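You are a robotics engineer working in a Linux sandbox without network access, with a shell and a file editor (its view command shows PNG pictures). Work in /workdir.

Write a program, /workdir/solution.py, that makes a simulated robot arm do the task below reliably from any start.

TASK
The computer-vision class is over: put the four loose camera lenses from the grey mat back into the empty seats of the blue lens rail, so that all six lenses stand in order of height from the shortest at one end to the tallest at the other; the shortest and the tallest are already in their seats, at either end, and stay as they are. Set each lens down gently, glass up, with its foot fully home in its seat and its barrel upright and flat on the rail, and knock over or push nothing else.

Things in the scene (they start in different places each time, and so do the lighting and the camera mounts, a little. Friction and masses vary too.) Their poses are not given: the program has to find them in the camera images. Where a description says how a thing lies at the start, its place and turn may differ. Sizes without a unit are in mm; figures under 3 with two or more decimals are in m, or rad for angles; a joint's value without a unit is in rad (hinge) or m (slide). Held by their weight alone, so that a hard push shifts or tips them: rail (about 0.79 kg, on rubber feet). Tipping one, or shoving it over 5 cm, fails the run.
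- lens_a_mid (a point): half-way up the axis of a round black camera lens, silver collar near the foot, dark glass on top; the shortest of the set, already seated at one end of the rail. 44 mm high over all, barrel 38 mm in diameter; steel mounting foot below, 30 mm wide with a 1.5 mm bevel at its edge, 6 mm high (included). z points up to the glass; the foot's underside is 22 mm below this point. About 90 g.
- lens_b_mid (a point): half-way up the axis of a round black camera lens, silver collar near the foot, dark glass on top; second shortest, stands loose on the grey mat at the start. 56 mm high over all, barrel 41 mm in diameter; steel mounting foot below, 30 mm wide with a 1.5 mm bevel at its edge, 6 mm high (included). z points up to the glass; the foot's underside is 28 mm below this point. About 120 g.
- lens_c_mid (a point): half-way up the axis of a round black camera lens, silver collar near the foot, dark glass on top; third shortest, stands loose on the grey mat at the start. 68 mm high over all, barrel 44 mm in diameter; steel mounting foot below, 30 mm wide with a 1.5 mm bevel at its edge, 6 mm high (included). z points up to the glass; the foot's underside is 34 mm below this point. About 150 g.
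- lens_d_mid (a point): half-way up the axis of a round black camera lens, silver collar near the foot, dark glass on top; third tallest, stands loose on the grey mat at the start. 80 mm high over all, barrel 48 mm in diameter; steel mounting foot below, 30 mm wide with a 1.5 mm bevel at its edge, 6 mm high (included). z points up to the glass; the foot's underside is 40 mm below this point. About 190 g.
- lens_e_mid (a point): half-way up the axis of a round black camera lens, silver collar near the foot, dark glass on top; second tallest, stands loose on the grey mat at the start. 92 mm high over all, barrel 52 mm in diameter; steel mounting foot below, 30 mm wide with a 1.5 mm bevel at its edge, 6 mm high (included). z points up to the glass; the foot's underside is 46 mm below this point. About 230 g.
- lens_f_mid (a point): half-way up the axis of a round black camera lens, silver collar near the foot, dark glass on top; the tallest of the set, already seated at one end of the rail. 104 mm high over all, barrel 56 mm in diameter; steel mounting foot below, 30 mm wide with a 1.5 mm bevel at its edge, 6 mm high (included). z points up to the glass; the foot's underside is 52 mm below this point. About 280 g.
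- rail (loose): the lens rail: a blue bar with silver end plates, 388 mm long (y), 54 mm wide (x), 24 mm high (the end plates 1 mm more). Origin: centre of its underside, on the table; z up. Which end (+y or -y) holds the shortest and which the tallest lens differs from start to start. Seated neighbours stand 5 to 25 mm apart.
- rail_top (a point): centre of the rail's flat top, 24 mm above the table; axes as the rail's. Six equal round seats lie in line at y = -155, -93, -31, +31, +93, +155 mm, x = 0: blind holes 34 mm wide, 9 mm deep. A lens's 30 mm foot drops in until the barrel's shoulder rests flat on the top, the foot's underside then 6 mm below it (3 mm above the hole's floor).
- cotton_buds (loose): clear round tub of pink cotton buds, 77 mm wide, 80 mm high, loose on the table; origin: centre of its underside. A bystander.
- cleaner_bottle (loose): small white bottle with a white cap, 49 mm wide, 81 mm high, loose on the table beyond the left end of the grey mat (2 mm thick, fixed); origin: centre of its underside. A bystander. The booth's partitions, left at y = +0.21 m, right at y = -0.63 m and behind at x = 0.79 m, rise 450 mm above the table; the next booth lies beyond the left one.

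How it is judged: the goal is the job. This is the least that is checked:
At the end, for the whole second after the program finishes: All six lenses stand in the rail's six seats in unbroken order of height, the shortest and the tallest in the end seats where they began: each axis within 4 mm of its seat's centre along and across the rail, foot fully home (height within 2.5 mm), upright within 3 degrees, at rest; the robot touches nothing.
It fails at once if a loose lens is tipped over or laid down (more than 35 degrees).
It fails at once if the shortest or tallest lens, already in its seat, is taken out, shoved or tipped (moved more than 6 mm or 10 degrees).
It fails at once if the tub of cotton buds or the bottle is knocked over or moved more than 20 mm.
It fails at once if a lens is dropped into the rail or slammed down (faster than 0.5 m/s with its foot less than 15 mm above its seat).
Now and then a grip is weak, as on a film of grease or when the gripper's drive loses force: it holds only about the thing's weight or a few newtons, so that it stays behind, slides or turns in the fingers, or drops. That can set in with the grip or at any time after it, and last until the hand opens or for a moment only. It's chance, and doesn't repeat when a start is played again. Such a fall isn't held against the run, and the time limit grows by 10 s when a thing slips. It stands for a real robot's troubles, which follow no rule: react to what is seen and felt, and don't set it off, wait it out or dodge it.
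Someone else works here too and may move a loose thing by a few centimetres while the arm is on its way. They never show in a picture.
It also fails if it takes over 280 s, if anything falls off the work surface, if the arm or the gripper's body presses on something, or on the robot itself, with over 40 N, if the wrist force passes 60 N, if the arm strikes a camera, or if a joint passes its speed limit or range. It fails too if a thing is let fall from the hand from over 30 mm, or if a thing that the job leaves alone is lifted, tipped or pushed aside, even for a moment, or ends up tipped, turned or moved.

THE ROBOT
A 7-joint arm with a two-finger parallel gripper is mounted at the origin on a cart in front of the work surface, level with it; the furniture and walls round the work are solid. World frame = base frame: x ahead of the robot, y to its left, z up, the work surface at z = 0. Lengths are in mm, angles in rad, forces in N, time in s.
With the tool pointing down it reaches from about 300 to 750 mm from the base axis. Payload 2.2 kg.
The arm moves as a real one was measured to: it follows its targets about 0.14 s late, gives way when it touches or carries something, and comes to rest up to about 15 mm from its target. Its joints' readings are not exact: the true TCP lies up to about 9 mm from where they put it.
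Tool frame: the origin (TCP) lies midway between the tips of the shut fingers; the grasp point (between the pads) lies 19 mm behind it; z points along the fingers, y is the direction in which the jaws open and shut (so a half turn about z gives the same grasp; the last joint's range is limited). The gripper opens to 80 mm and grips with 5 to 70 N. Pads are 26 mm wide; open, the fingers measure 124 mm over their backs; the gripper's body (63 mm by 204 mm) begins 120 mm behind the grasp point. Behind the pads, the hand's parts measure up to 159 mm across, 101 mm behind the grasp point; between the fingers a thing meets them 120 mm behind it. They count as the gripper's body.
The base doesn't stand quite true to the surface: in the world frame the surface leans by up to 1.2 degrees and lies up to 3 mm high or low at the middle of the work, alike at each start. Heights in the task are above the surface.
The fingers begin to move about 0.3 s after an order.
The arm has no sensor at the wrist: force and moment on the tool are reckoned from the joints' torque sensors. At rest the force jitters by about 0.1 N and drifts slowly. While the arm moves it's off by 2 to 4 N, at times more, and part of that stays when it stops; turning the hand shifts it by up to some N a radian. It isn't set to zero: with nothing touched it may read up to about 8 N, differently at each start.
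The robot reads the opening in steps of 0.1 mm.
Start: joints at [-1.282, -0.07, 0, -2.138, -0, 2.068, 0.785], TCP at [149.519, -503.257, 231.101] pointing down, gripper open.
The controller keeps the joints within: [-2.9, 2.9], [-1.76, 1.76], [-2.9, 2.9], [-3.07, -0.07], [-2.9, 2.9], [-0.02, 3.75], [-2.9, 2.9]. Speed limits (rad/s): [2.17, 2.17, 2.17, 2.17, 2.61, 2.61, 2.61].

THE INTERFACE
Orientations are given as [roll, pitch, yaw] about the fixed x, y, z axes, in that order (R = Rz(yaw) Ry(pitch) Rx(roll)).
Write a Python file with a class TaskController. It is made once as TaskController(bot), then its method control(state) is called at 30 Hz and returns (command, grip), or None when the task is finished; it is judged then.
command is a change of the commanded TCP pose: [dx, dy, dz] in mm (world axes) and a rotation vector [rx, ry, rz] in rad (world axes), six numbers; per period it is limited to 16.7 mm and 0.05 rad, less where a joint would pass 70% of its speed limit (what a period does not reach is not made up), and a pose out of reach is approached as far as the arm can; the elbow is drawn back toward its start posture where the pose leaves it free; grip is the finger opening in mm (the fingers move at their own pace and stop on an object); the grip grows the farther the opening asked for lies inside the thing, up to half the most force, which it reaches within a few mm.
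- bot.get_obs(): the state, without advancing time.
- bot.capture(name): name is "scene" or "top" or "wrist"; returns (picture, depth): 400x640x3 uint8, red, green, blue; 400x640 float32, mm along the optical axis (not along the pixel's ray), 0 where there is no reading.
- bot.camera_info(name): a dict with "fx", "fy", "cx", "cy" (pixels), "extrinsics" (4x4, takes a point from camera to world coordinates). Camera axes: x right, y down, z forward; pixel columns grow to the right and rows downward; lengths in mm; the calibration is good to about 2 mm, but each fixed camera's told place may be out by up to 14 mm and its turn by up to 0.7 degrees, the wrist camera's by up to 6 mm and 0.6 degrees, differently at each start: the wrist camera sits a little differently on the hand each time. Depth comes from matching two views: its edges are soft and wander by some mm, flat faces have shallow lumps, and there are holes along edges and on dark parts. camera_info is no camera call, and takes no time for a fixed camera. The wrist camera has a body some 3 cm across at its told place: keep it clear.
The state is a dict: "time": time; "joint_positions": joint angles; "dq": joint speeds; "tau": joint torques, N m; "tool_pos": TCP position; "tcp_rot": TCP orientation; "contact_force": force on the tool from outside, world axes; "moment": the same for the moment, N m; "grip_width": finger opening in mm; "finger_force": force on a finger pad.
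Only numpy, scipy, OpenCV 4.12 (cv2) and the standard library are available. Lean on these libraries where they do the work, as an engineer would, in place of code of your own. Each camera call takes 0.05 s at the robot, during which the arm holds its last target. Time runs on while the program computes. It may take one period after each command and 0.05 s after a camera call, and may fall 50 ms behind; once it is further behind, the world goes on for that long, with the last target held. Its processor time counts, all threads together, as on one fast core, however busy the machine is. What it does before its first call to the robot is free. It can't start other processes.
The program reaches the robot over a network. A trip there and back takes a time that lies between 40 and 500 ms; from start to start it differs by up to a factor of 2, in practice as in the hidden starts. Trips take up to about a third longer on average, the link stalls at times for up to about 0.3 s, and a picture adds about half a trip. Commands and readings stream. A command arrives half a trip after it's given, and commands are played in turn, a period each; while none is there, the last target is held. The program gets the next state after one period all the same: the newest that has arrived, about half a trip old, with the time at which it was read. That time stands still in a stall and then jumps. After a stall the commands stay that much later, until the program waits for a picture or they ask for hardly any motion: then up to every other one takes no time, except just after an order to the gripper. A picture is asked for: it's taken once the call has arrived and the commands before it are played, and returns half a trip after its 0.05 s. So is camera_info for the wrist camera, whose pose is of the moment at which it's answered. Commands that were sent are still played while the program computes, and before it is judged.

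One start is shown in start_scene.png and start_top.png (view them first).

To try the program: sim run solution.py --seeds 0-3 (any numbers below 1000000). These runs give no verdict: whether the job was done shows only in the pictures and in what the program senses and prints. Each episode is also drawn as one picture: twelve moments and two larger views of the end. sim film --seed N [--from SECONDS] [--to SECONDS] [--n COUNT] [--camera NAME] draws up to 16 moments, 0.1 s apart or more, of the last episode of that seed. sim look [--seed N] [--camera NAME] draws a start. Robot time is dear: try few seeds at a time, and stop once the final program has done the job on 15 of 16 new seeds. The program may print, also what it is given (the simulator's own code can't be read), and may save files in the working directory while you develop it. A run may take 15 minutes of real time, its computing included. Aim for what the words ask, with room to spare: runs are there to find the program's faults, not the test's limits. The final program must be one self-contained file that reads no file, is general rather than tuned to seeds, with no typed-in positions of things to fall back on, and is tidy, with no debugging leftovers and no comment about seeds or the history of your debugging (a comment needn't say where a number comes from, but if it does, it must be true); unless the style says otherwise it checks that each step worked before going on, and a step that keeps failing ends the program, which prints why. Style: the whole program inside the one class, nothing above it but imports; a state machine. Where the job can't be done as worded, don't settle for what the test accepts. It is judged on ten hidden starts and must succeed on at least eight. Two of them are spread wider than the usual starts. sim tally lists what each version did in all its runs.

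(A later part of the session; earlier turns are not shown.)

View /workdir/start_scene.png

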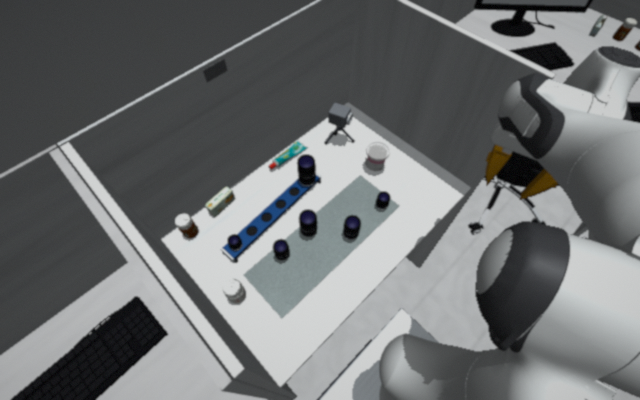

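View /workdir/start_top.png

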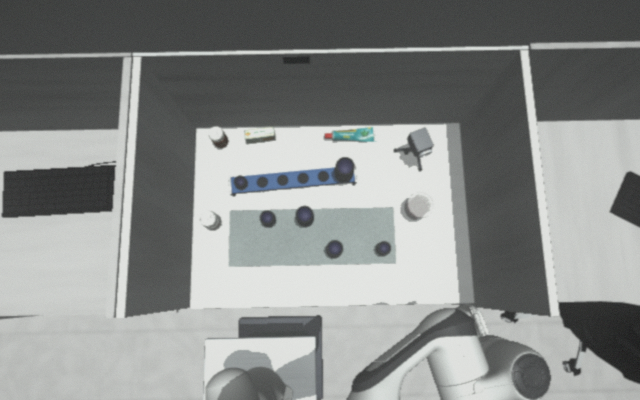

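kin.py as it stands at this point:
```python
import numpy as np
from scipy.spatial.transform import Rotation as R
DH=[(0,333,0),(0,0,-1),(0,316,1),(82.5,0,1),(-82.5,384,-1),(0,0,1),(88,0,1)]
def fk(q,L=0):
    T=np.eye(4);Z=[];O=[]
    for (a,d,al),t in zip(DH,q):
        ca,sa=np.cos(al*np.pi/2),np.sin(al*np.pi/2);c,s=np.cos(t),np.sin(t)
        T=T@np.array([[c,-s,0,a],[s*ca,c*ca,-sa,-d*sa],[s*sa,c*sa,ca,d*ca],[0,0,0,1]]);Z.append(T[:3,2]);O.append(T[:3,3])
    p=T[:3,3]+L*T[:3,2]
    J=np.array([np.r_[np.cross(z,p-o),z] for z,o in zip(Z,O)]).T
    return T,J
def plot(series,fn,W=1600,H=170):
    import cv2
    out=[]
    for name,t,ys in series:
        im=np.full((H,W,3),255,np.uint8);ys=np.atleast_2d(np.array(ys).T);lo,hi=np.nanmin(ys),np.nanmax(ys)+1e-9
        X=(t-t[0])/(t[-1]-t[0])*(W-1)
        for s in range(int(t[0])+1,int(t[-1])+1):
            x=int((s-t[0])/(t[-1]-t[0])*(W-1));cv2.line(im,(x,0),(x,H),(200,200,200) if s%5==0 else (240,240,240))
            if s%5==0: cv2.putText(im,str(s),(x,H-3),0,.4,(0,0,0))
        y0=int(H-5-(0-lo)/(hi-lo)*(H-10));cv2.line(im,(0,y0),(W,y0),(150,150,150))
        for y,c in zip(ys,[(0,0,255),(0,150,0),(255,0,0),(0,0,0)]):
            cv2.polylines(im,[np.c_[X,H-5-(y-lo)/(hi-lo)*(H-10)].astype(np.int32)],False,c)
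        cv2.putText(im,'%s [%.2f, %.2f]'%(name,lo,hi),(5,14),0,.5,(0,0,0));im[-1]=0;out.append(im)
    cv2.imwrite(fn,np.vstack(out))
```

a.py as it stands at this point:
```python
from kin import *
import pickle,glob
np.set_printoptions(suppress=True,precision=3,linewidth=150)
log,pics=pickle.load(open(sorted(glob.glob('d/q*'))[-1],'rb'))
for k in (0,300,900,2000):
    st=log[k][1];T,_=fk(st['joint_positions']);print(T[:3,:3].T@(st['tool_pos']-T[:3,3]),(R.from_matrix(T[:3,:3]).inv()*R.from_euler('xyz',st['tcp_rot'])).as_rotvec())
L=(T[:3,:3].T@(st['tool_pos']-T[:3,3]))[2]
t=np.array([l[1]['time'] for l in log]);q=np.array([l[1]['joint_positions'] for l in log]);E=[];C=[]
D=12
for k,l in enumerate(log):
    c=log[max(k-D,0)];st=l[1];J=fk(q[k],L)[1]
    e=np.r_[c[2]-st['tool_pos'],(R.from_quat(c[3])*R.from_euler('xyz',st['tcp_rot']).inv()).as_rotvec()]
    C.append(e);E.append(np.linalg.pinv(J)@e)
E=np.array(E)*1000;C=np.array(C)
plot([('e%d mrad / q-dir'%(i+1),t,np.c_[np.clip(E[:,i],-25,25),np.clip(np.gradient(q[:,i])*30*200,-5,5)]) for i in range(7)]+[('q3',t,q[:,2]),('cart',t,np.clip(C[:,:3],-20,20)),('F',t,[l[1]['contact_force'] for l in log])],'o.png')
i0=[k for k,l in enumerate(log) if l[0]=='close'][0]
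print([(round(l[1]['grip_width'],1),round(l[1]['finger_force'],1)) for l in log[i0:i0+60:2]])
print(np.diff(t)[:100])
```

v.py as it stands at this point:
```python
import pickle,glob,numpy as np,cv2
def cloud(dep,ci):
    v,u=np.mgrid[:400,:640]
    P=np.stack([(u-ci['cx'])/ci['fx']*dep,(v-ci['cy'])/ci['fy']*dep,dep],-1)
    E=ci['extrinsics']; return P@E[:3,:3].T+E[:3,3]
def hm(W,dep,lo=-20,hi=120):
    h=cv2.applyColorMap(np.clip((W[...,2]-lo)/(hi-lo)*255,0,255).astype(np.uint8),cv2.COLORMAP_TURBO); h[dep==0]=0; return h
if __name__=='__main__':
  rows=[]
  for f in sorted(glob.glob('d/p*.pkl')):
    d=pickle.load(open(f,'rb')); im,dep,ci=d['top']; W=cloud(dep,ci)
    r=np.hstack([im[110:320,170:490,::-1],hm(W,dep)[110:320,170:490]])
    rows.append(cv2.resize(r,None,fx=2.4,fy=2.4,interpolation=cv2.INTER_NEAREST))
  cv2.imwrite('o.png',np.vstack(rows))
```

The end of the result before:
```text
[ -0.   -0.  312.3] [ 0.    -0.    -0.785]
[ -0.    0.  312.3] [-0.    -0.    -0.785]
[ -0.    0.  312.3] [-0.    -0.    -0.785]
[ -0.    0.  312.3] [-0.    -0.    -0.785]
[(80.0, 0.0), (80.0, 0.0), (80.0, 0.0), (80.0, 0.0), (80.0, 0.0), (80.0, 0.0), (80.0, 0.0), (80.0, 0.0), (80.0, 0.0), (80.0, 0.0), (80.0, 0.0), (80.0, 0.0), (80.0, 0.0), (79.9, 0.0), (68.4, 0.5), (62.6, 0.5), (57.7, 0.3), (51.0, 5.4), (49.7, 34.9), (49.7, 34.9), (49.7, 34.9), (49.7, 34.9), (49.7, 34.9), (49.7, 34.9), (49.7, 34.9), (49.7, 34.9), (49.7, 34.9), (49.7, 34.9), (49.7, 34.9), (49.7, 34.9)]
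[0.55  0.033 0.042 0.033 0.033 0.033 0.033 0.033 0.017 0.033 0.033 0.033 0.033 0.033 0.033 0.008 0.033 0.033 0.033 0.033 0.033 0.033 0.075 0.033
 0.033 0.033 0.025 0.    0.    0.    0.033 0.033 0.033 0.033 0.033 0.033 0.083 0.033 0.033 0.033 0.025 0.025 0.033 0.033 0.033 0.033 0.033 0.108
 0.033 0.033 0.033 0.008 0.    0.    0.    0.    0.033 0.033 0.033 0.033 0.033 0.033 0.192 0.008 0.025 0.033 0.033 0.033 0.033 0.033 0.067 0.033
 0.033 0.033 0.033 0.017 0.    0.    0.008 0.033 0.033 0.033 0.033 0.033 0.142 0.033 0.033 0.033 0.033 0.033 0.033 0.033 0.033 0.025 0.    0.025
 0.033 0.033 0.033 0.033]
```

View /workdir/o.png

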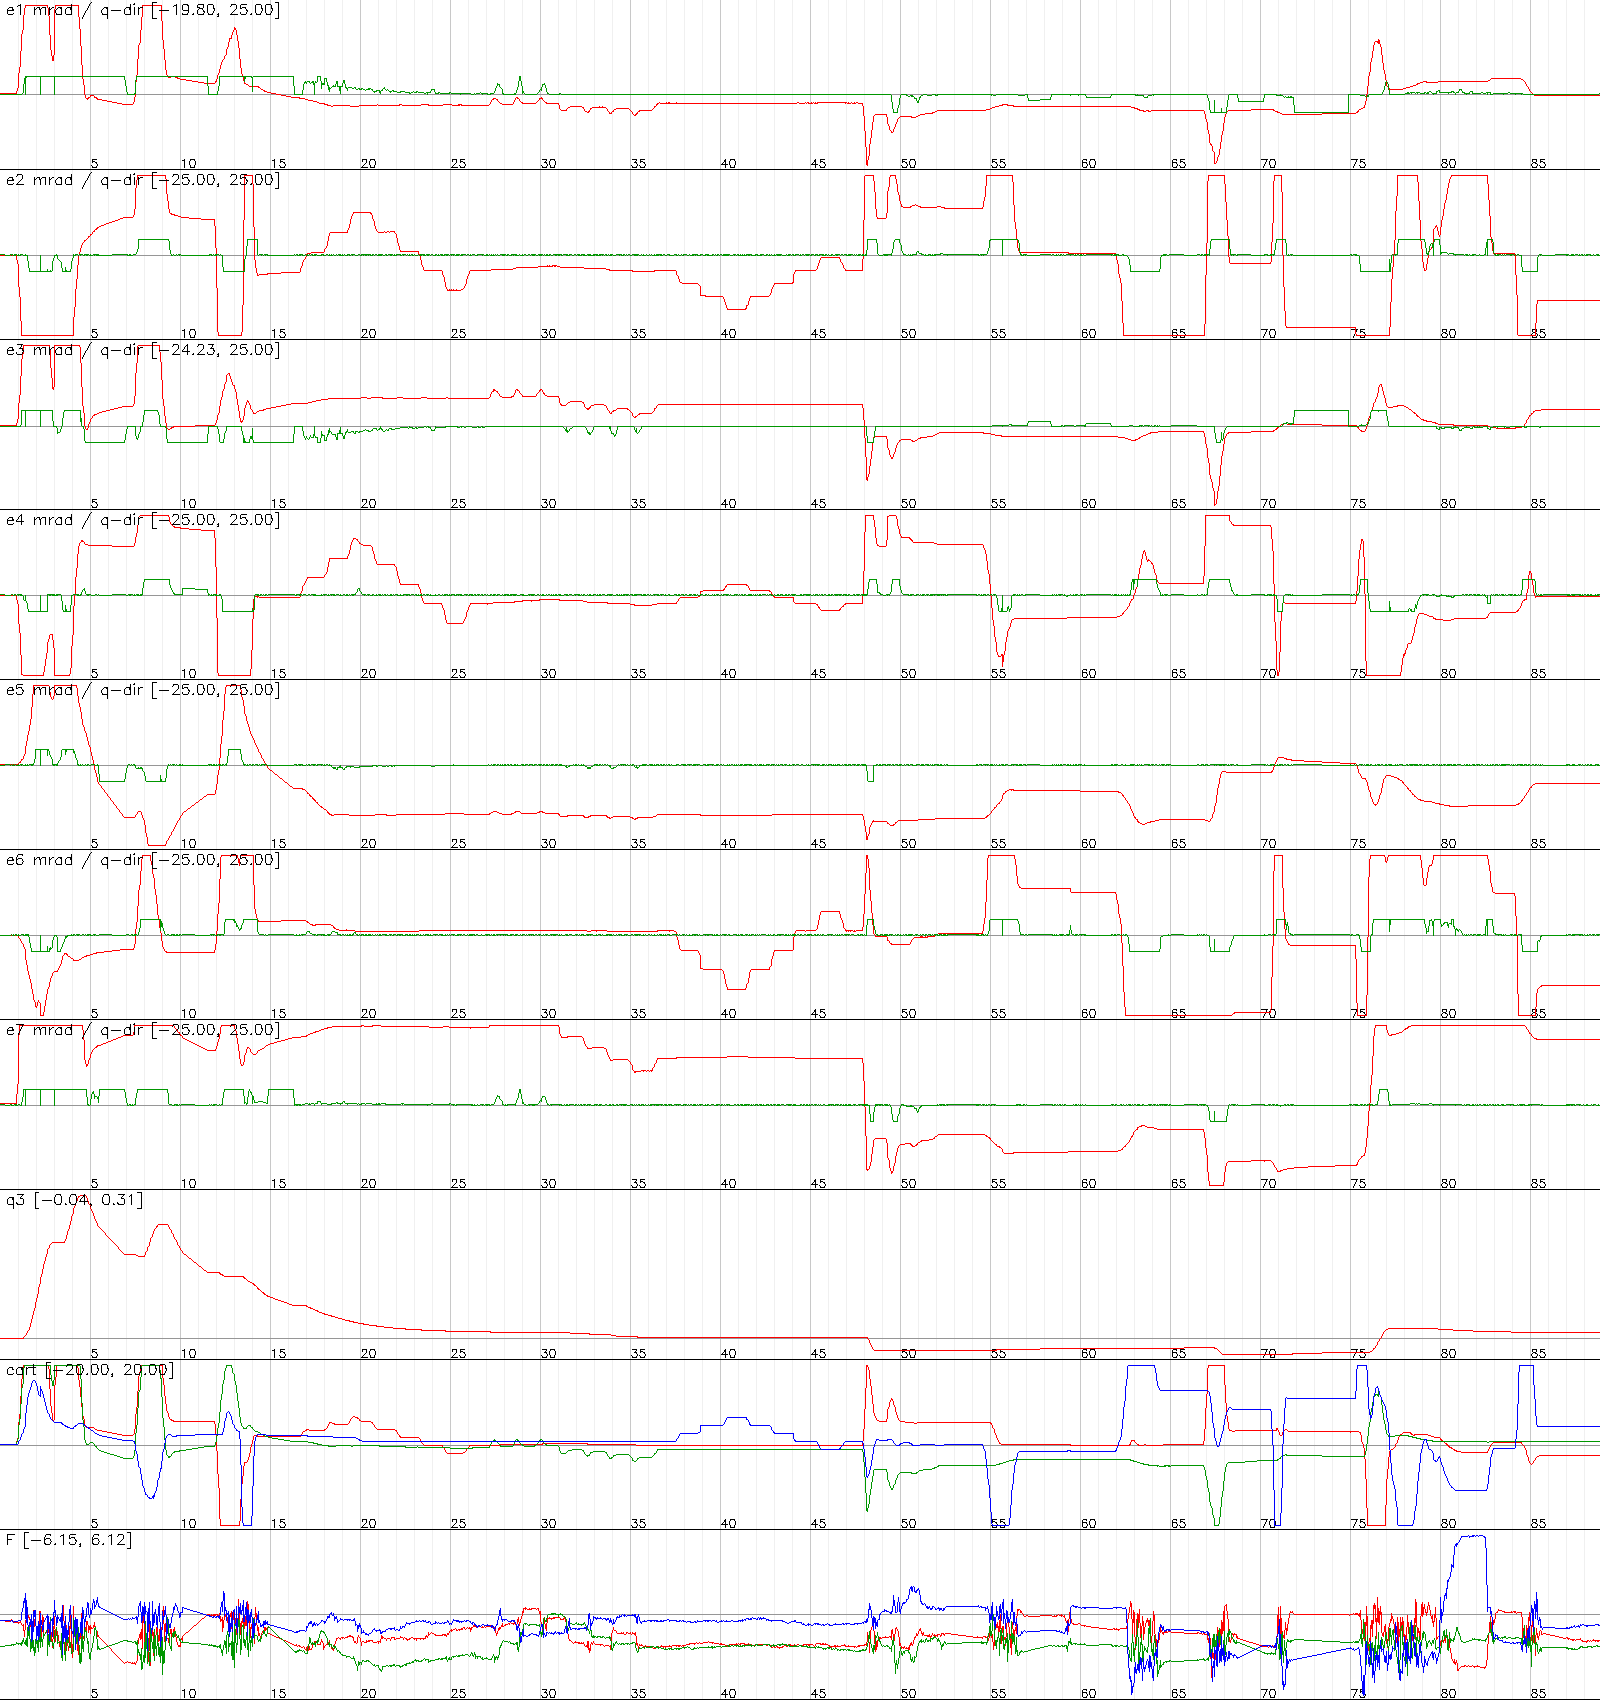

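```bash
cd /workdir; python3 - <<'E'
s=open('probe2.py').read()
s=s[:s.index('    def main')]+'''    def dither(s,A,f,T):
        n=int(T*30); prev=np.zeros(3)
        for i in range(1,n+1):
            t=i/30; a=A*min(1,t/0.15)*(1-i/n)**0.7
            o=a*np.array([np.sin(2*np.pi*f*t),0.6*np.sin(2*np.pi*f*t+np.pi/2),np.sin(2*np.pi*f*t+np.pi/2)])
            yield np.r_[o-prev,0,0,0]; prev=o
    def main(s):
        Y=-np.pi/2
        yield from s.move([330,-350,260],Y); yield from s.move([450,-180,200],Y)
        for A,f,T in [(6,3,1.2),(10,3,1.2),(10,5,1.2),(14,5,1.2),(7,2,1.5)]:
            print(A,f,T); s.tag=str((A,f))
            for p in ([600,-100,190],[440,-150,170]):
                yield from s.move(p,Y); yield from s.wait(0.9); s.rep(' arrive')
                yield from s.dither(A,f,T); yield from s.wait(0.8); s.rep(' dith  ')
                yield from s.move(s.p+[-2,2,-2],Y);yield from s.dither(A,f,T); yield from s.wait(0.8); s.rep(' step  ')
'''
open('probe3.py','w').write(s)
E
sim run probe3.py --seeds 2; cat > a.py <<'E'
from kin import *
import pickle,glob
log,pics=pickle.load(open(sorted(glob.glob('d/q*'))[-1],'rb'))
t=np.array([l[1]['time'] for l in log]);C=np.array([l[1]['tool_pos']-log[max(0,k-12)][2] for k,l in enumerate(log)])
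plot([('cart%d'%i,t,np.clip(C[:,i],-10,10)) for i in range(3)]+[('F',t,[l[1]['contact_force'] for l in log])],'o.png',H=250)
E
python3 a.py
```

View /workdir/o.png

```text
seed 2: ran (72.68 s)
  peaks (forces smoothed over 0.04 s; joint_speed as a share of its limit): {'wrist_N': 2.13, 'joint_speed': 0.3}
  printed:
    6 3 1.2
     arrive t5.7 [-2.61  1.75 -3.24] [ 0.61 -0.49  0.54] [-1.2 -0.6 -0.9] 79.992 0.0
     dith   t7.7 [-1.61 -3.24 -3.35] [-0.73 -0.11  0.39] [-2.  -0.4 -2.1] 79.992 0.0
     step   t10.1 [-0.17 -3.33 -3.41] [-0.75  0.11  0.01] [-1.  -1.8 -1.6] 79.992 0.0
     arrive t12.3 [ 4.15 -0.03 -4.52] [-0.25  1.09 -0.44] [ 1.2 -1.6 -2.5] 79.992 0.0
     dith   t14.3 [ 2.95 -0.76 -5.23] [-0.4   0.89 -0.28] [ 0.9 -1.1 -3.3] 79.992 0.0
     step   t16.7 [ 2.69 -1.24 -5.26] [-0.49  0.93 -0.15] [-0.  -0.7 -0.7] 79.992 0.0
    10 3 1.2
     arrive t19.0 [-2.71 -0.96 -3.43] [-0.02 -0.4   0.9 ] [-0.5 -0.2 -1.9] 79.992 0.0
     dith   t20.9 [-0.33 -1.94 -2.77] [-0.21 -0.14  0.76] [-0.4 -1.5 -3. ] 79.992 0.0
     step   t23.3 [ 0.38 -2.49 -3.76] [-0.35  0.2   0.85] [-0.8 -1.7 -0.7] 79.992 0.0
     arrive t25.5 [ 4.94  1.9  -4.64] [ 0.26  0.94 -0.63] [-0.5 -1.  -3.3] 79.992 0.0
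     dith   t27.6 [ 2.93  1.18 -5.01] [-0.02  0.55 -0.34] [-1.3 -2.  -1.8] 79.992 0.0
     step   t29.9 [ 2.27  0.6  -4.97] [-0.18  0.58 -0.16] [-1.8 -1.9 -1.5] 79.992 0.0
    10 5 1.2
     arrive t32.2 [-2.71 -1.   -3.89] [-0.01 -0.4   0.9 ] [-1.2 -0.8 -3. ] 79.992 0.0
     dith   t34.2 [-1.06 -1.8  -2.4 ] [-0.2  -0.14  0.82] [-0.1 -2.1 -2.1] 79.992 0.0
     step   t36.6 [-0.4  -2.58 -2.99] [-0.31  0.18  0.88] [-1.8 -0.6 -2.2] 79.992 0.0
     arrive t38.8 [ 4.76  1.45 -4.48] [ 0.28  0.94 -0.66] [ 0.2  0.4 -1.6] 79.992 0.0
     dith   t40.9 [ 3.51  1.19 -5.44] [ 0.01  0.61 -0.44] [-1.2 -0.6 -2.7] 79.992 0.0
     step   t43.2 [ 3.09  0.62 -5.29] [-0.12  0.63 -0.3 ] [-1.  -2.7 -1.6] 79.992 0.0
    14 5 1.2
     arrive t45.5 [-2.69 -0.98 -3.54] [-0.01 -0.4   0.9 ] [-0.9 -0.7 -2.2] 79.992 0.0
     dith   t47.5 [-0.6  -1.76 -2.65] [-0.17 -0.03  0.77] [-0.4 -2.3 -2.3] 79.992 0.0
     step   t49.8 [ 0.37 -2.51 -3.72] [-0.3   0.2   0.82] [-0.3 -0.2 -3.3] 79.992 0.0
     arrive t52.1 [ 4.86  2.01 -4.54] [ 0.28  0.92 -0.63] [-0.8 -0.7 -2.3] 79.992 0.0
     dith   t54.0 [ 2.94  1.32 -5.16] [-0.02  0.51 -0.38] [-0.6 -0.1 -2.6] 79.992 0.0
     step   t56.5 [ 2.22  0.7  -4.93] [-0.18  0.51 -0.22] [-0.6 -0.7 -1.6] 79.992 0.0
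    7 2 1.5
     arrive t58.7 [-2.74 -1.01 -3.4 ] [-0.01 -0.4   0.89] [-0.4 -0.7 -1.7] 79.992 0.0
     dith   t61.0 [-0.02 -1.91 -3.26] [-0.24 -0.18  0.74] [-1.  -1.8 -2.4] 79.992 0.0
     step   t63.7 [ 0.79 -2.82 -4.06] [-0.38  0.14  0.82] [ 0.6 -0.6 -1.7] 79.992 0.0
     arrive t66.0 [ 5.1   2.32 -4.72] [ 0.29  0.94 -0.62] [-0.1 -0.5 -3.7] 79.992 0.0
     dith   t68.3 [ 2.83  1.3  -4.98] [ 0.    0.64 -0.32] [-0.7 -0.9 -1.3] 79.992 0.0
     step   t70.9 [ 2.18  0.69 -4.86] [-0.15  0.69 -0.18] [-0.6 -1.4 -0.4] 79.992 0.0
seed 2 drawn, picture: /workdir/pics/film_5_2.png
1 run
```

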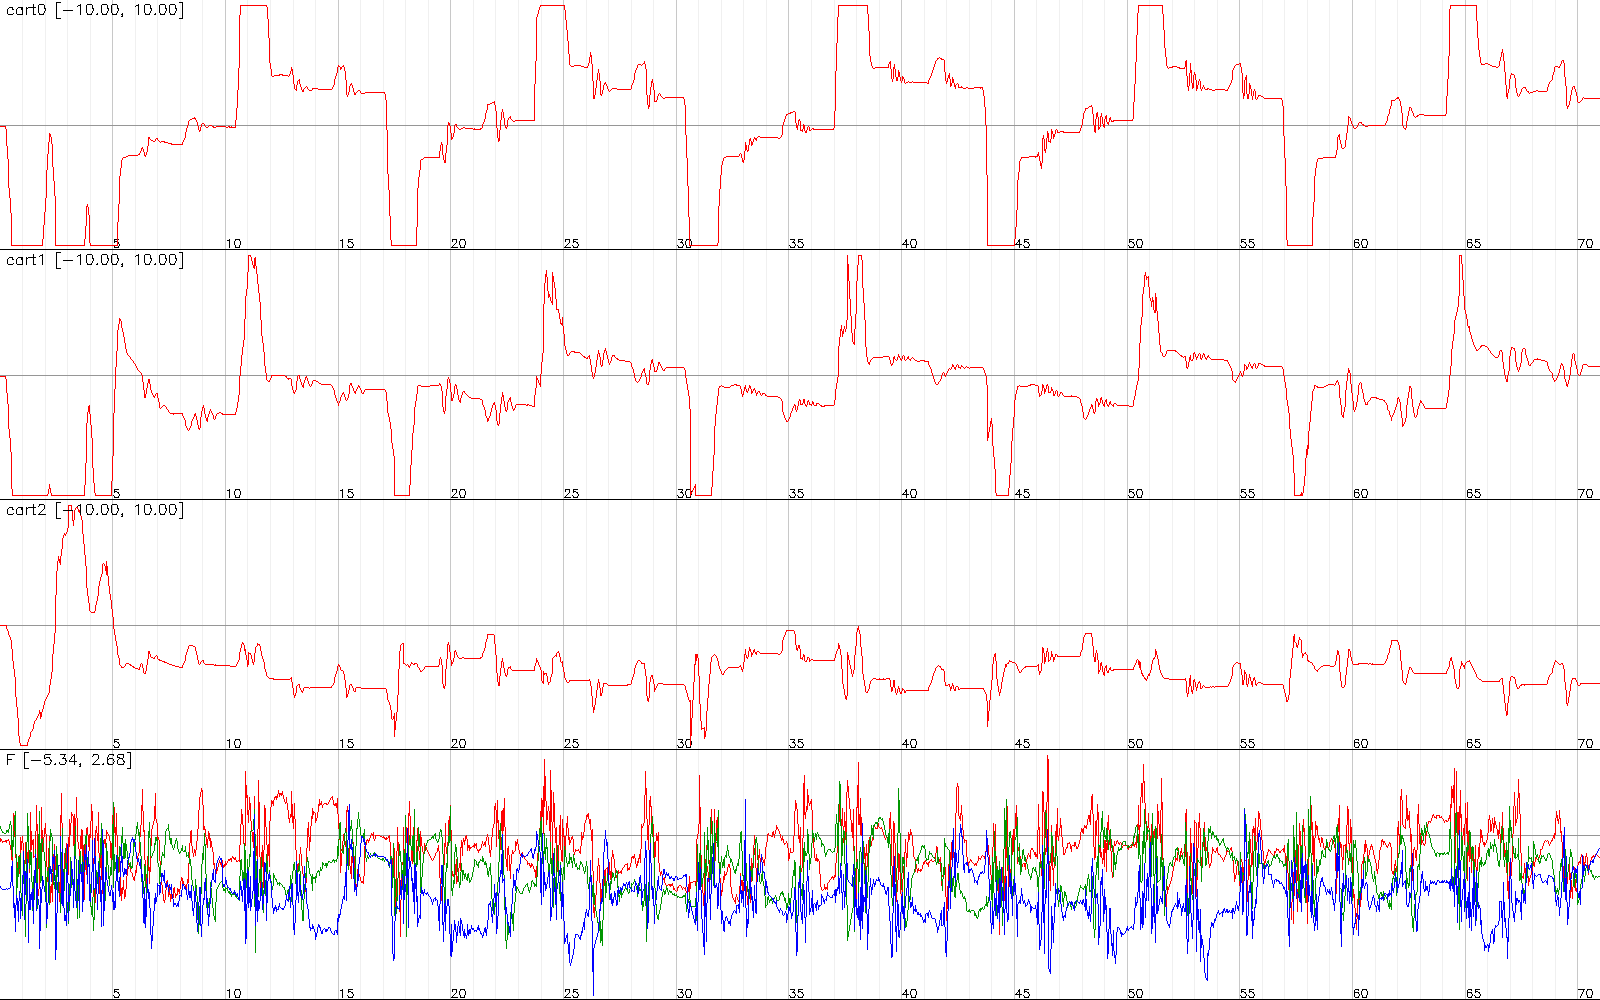

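```bash
cd /workdir; cat > a.py <<'E'
from v import *
from scipy.spatial.transform import Rotation as R
np.set_printoptions(suppress=True,precision=2,linewidth=170)
log,pics=pickle.load(open(sorted(glob.glob('d/q*'))[0],'rb'))
P={p[0]:p for p in pics}
def T(st):
    M=np.eye(4);M[:3,:3]=R.from_euler('xyz',st['tcp_rot']).as_matrix();M[:3,3]=st['tool_pos'];return M
for n,p in P.items():
    if n in('top','top2','scene'):continue
    W=cloud(p[2],p[3]);m=(p[2]>0)&(abs(W[...,2])<12)&(p[1].min(2)>190)
    w=W[m]
    for i in range(4):
        A=np.c_[w[:,:2]-[500,0],np.ones(len(w))];c=np.linalg.lstsq(A,w[:,2],rcond=None)[0];r=w[:,2]-A@c;w=w[abs(r)<2.5*r.std()]
    print(n,np.degrees(c[:2]),c[2].round(2),r.std().round(2),(np.linalg.inv(T(p[4]))@p[3]['extrinsics'])[:3,3])
p=P['down'];W=cloud(p[2],p[3]);print(W[100,130:305:5,2]);print(p[1][100,130:305:8].T);print(W[100,215]);print(W[288,10:115:4,2]);print(p[1][288,10:115:5].T)
Wt=(W-T(p[4])[:3,3])@T(p[4])[:3,:3];f=p[1].astype(int);o=(f[...,0]-f[...,2]>20)&(p[2]>0);o=cv2.erode(o.astype(np.uint8),np.ones((5,5)))>0
for z in range(0,-110,-10):
    for s in(-1,1):
        w=Wt[o&(abs(Wt[...,2]-z+5)<5)&(Wt[...,1]*s>0)]
        if len(w):print(z,np.percentile(w[:,1],[1,99]),np.percentile(w[:,0],[1,99]),end='   ')
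    print()
z=lambda im:cv2.resize((255*(im[...,::-1]/255)**.6).astype(np.uint8),None,fx=3.5,fy=3.5,interpolation=cv2.INTER_CUBIC)
cv2.imwrite('o.png',np.vstack([np.hstack([z(P['closed'][1][180:400,280:500]),z(P['closed'][1][110:330,0:220])]),np.hstack([z(P['overrail low'][1][30:250,220:440]),z(P['overrail low'][1][70:290,420:640])])]))
E
python3 a.py
```

View /workdir/o.png

View /workdir/pics/film_4_1.png

```text
over [ 0.47 -0.06] 0.89 0.87 [  66.41  -25.53 -184.93]
rail200 [ 0.64 -0.  ] 1.51 0.79 [  66.41  -25.53 -184.93]
hover [0.66 0.22] 2.84 0.7 [  66.41  -25.53 -184.94]
hover2 [0.65 0.18] 2.75 0.7 [  66.42  -25.53 -184.93]
down [0.64 0.29] 3.03 0.64 [  66.42  -25.53 -184.93]
closed [0.64 0.29] 3.02 0.64 [  66.41  -25.53 -184.93]
lifted [0.67 0.18] 2.69 0.71 [  66.41  -25.53 -184.93]
overrail [0.64 0.13] 2.06 0.73 [  66.41  -25.52 -184.93]
overrail low [0.65 0.15] 2.21 0.67 [  66.41  -25.53 -184.93]
after [0.65 0.16] 2.6 0.72 [  66.41  -25.52 -184.93]
shut [0.65 0.17] 2.6 0.71 [  66.41  -25.52 -184.93]
[  3.11 221.21  85.09  84.2   84.42  81.9   81.26  82.28  82.73  83.39  82.9   83.46  83.98  84.06  83.97  84.57  84.49  84.19  84.9   83.65  82.83  83.62  83.72  83.81
  83.55  83.41  83.08  81.91  81.27  84.24  84.63  84.29  77.2   53.96  11.16]
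[[230  52  43  43  51  51  51  51  50  53  54  55  53  53  51  47  44  44  40  52  40  60]
 [229  52  43  43  50  49  49  48  48  51  52  53  52  51  49  45  42  42  40  52  39  59]
 [225  52  43  43  72  73  74  74  76  78  80  82  80  80  77  73  69  67  44  53  41  60]]
[499.14 -53.77  84.19]
[ 28.66  28.97  29.14  28.77  28.2   26.19  22.38  20.55  20.34  20.27  19.77  20.14  21.51  20.16  20.09  20.72  20.6   19.97  21.33  20.59  20.86  18.2   23.73 221.21
  27.48  28.94  28.37]
[[ 49  49  47  31  25  28  43  47  46  46  47  46  46  46  47  47  47  46  49  50  50]
 [ 81  81  78  49  38  38  44  46  46  46  47  46  45  46  46  47  47  46  81  82  82]
 [127 127 122  75  58  54  42  46  45  45  46  46  45  46  46  46  46  46 126 128 128]]
0 [-55.76 -44.64] [-15.83  10.29]   0 [35.4 49.2] [ 4.08 10.  ]   
-10 [-55.72 -43.78] [-8.9  10.18]   -10 [34.99 48.95] [ 4.74 10.08]   
-20 [-59.7  -43.84] [-8.85 10.34]   -20 [34.79 53.21] [ 3.68 10.34]   
-30 [-65.3  -43.54] [-9.79 10.18]   -30 [34.36 54.96] [ 1.81 10.78]   
-40 [-67.25 -43.71] [-13.69  10.29]   -40 [33.98 57.88] [-12.12  10.66]   
-50 [-70.23 -44.16] [-11.1   10.53]   -50 [33.98 60.63] [-13.3   11.03]   
-60 [-75.17 -43.91] [-9.9  10.61]   -60 [35.06 63.56] [-12.83  10.89]   
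-70 [-81.05 -43.74] [-10.2   10.56]   -70 [34.96 62.91] [-13.28  11.23]   
-80 [-82.2  -43.76] [-8.31 10.84]   -80 [34.96 55.53] [-11.5   11.05]   
-90 [-79.96 -43.78] [-0.03 10.78]   -90 [34.96 48.67] [-3.81 11.19]   
-100 [-81.5  -43.97] [ 6.6  10.96]   -100 [35.01 42.64] [ 2.72 11.27]
```

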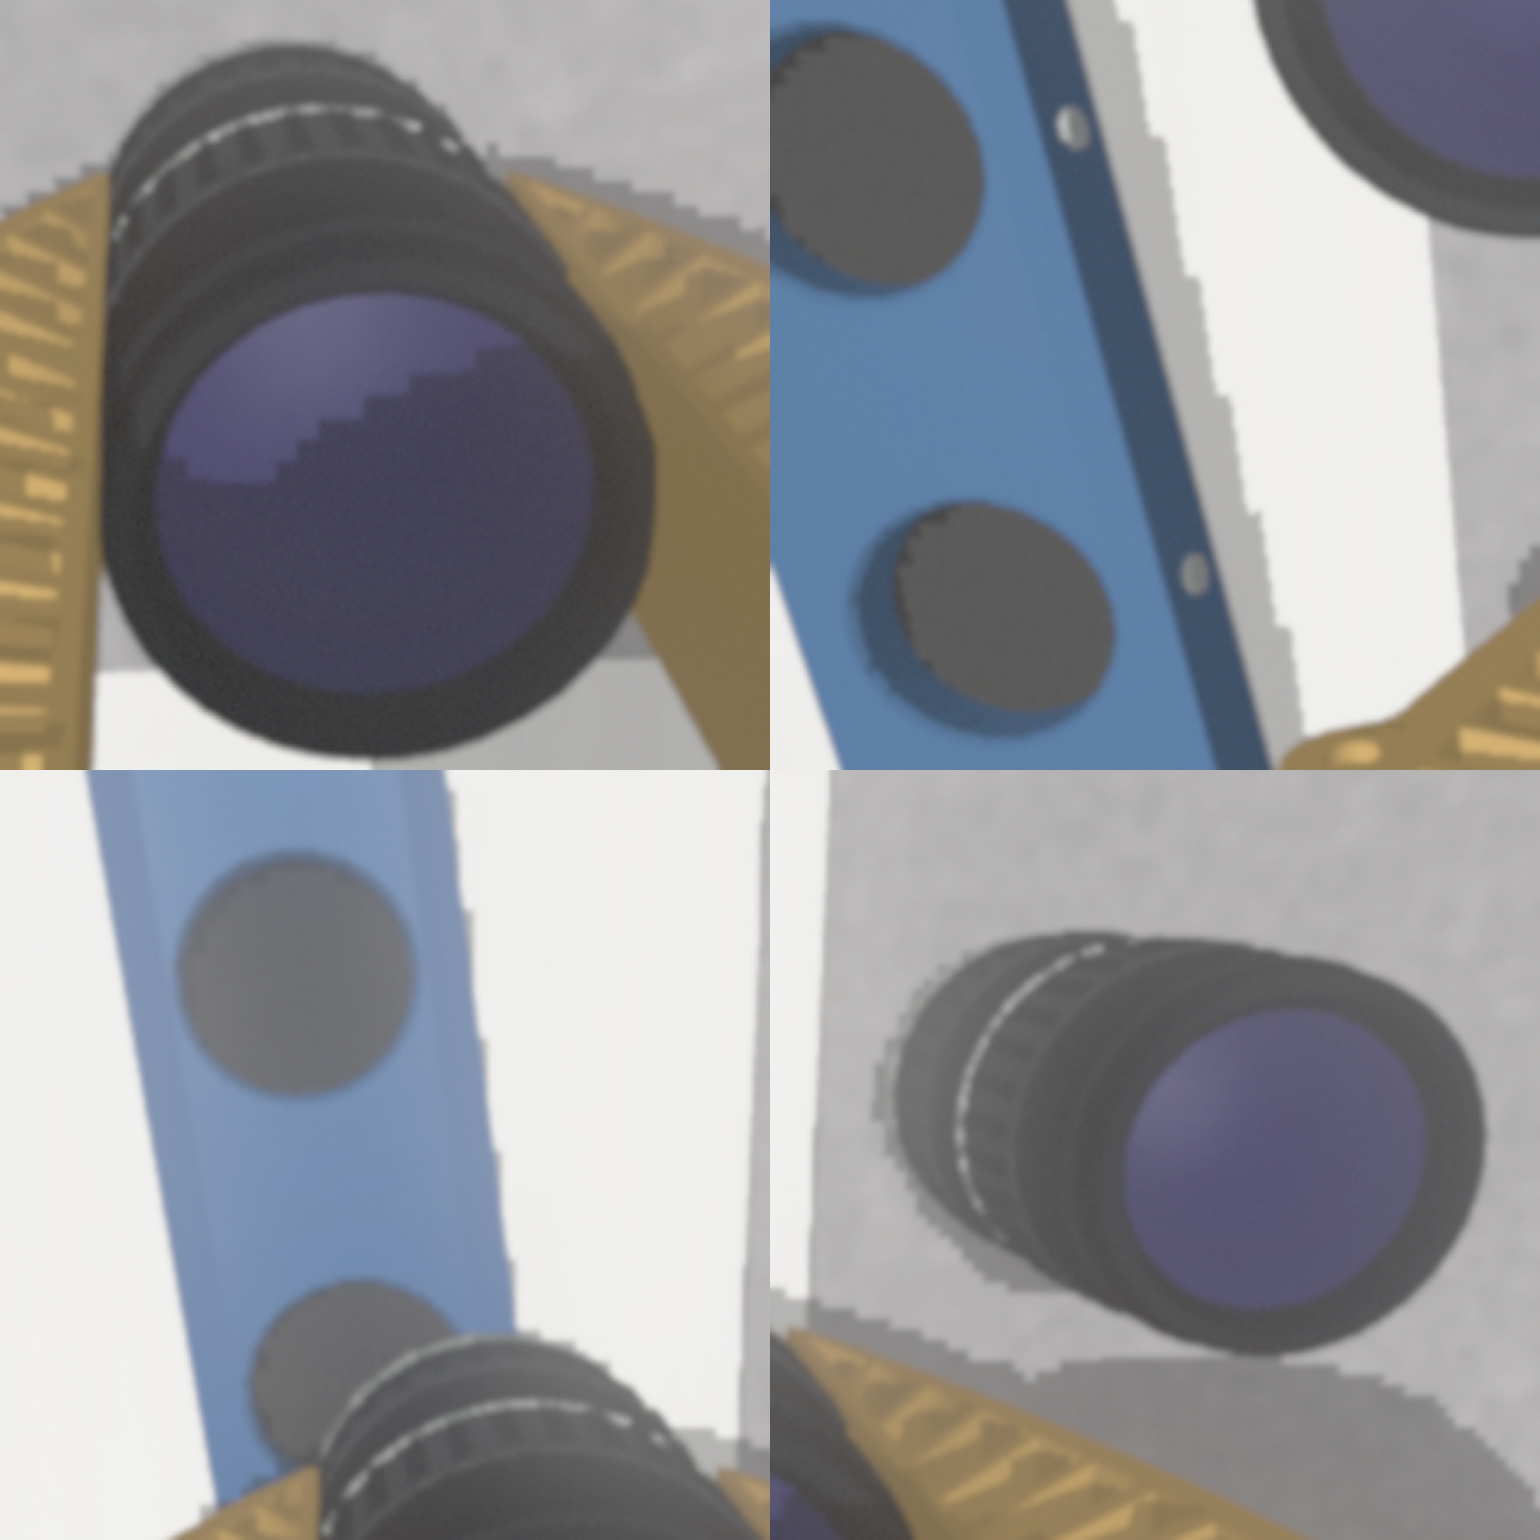

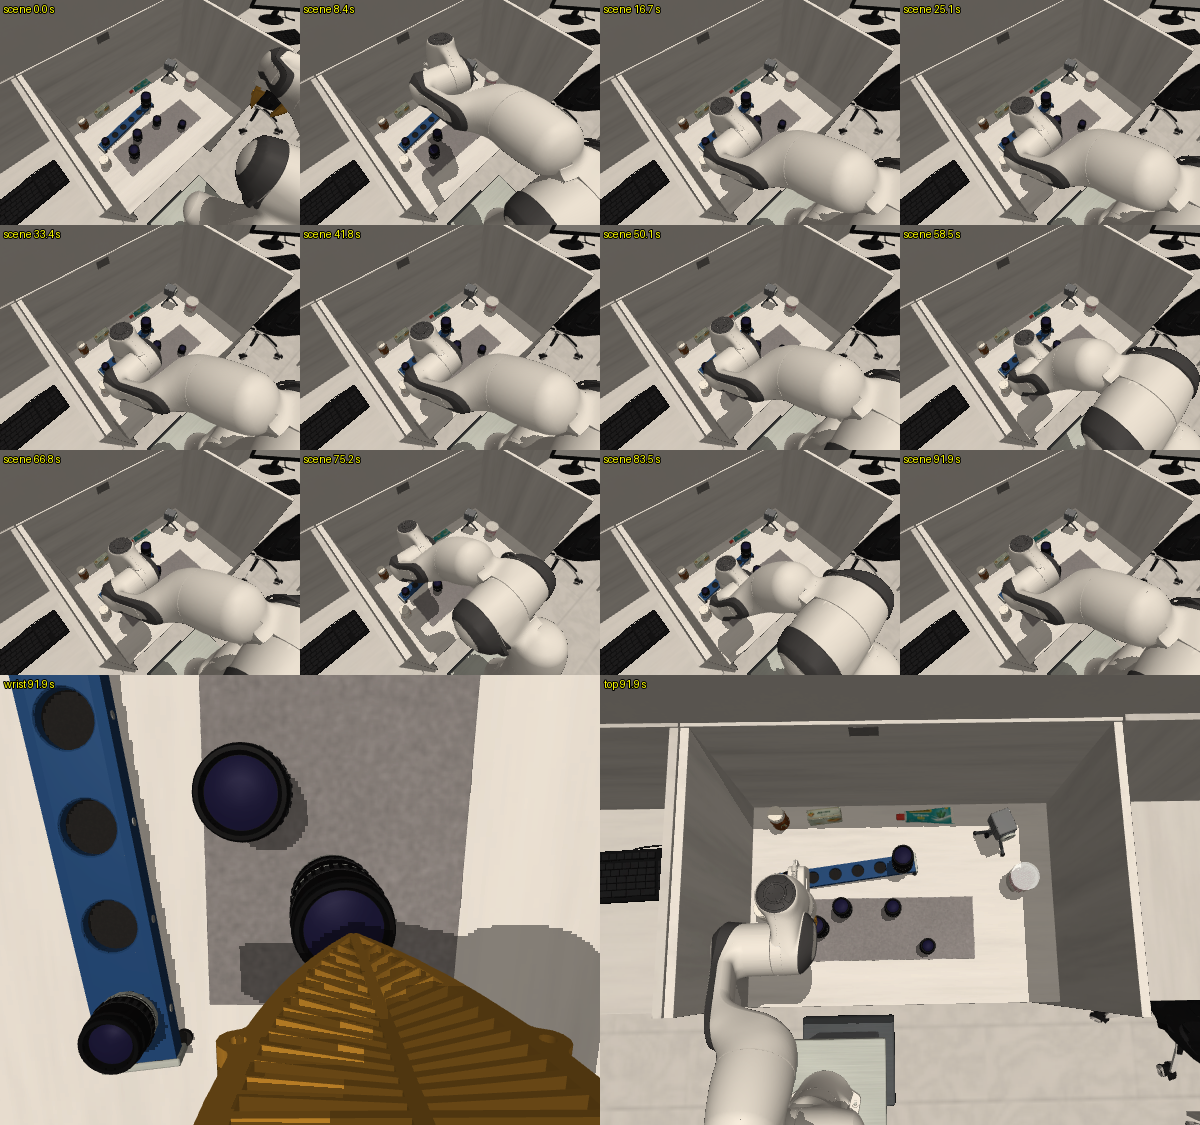

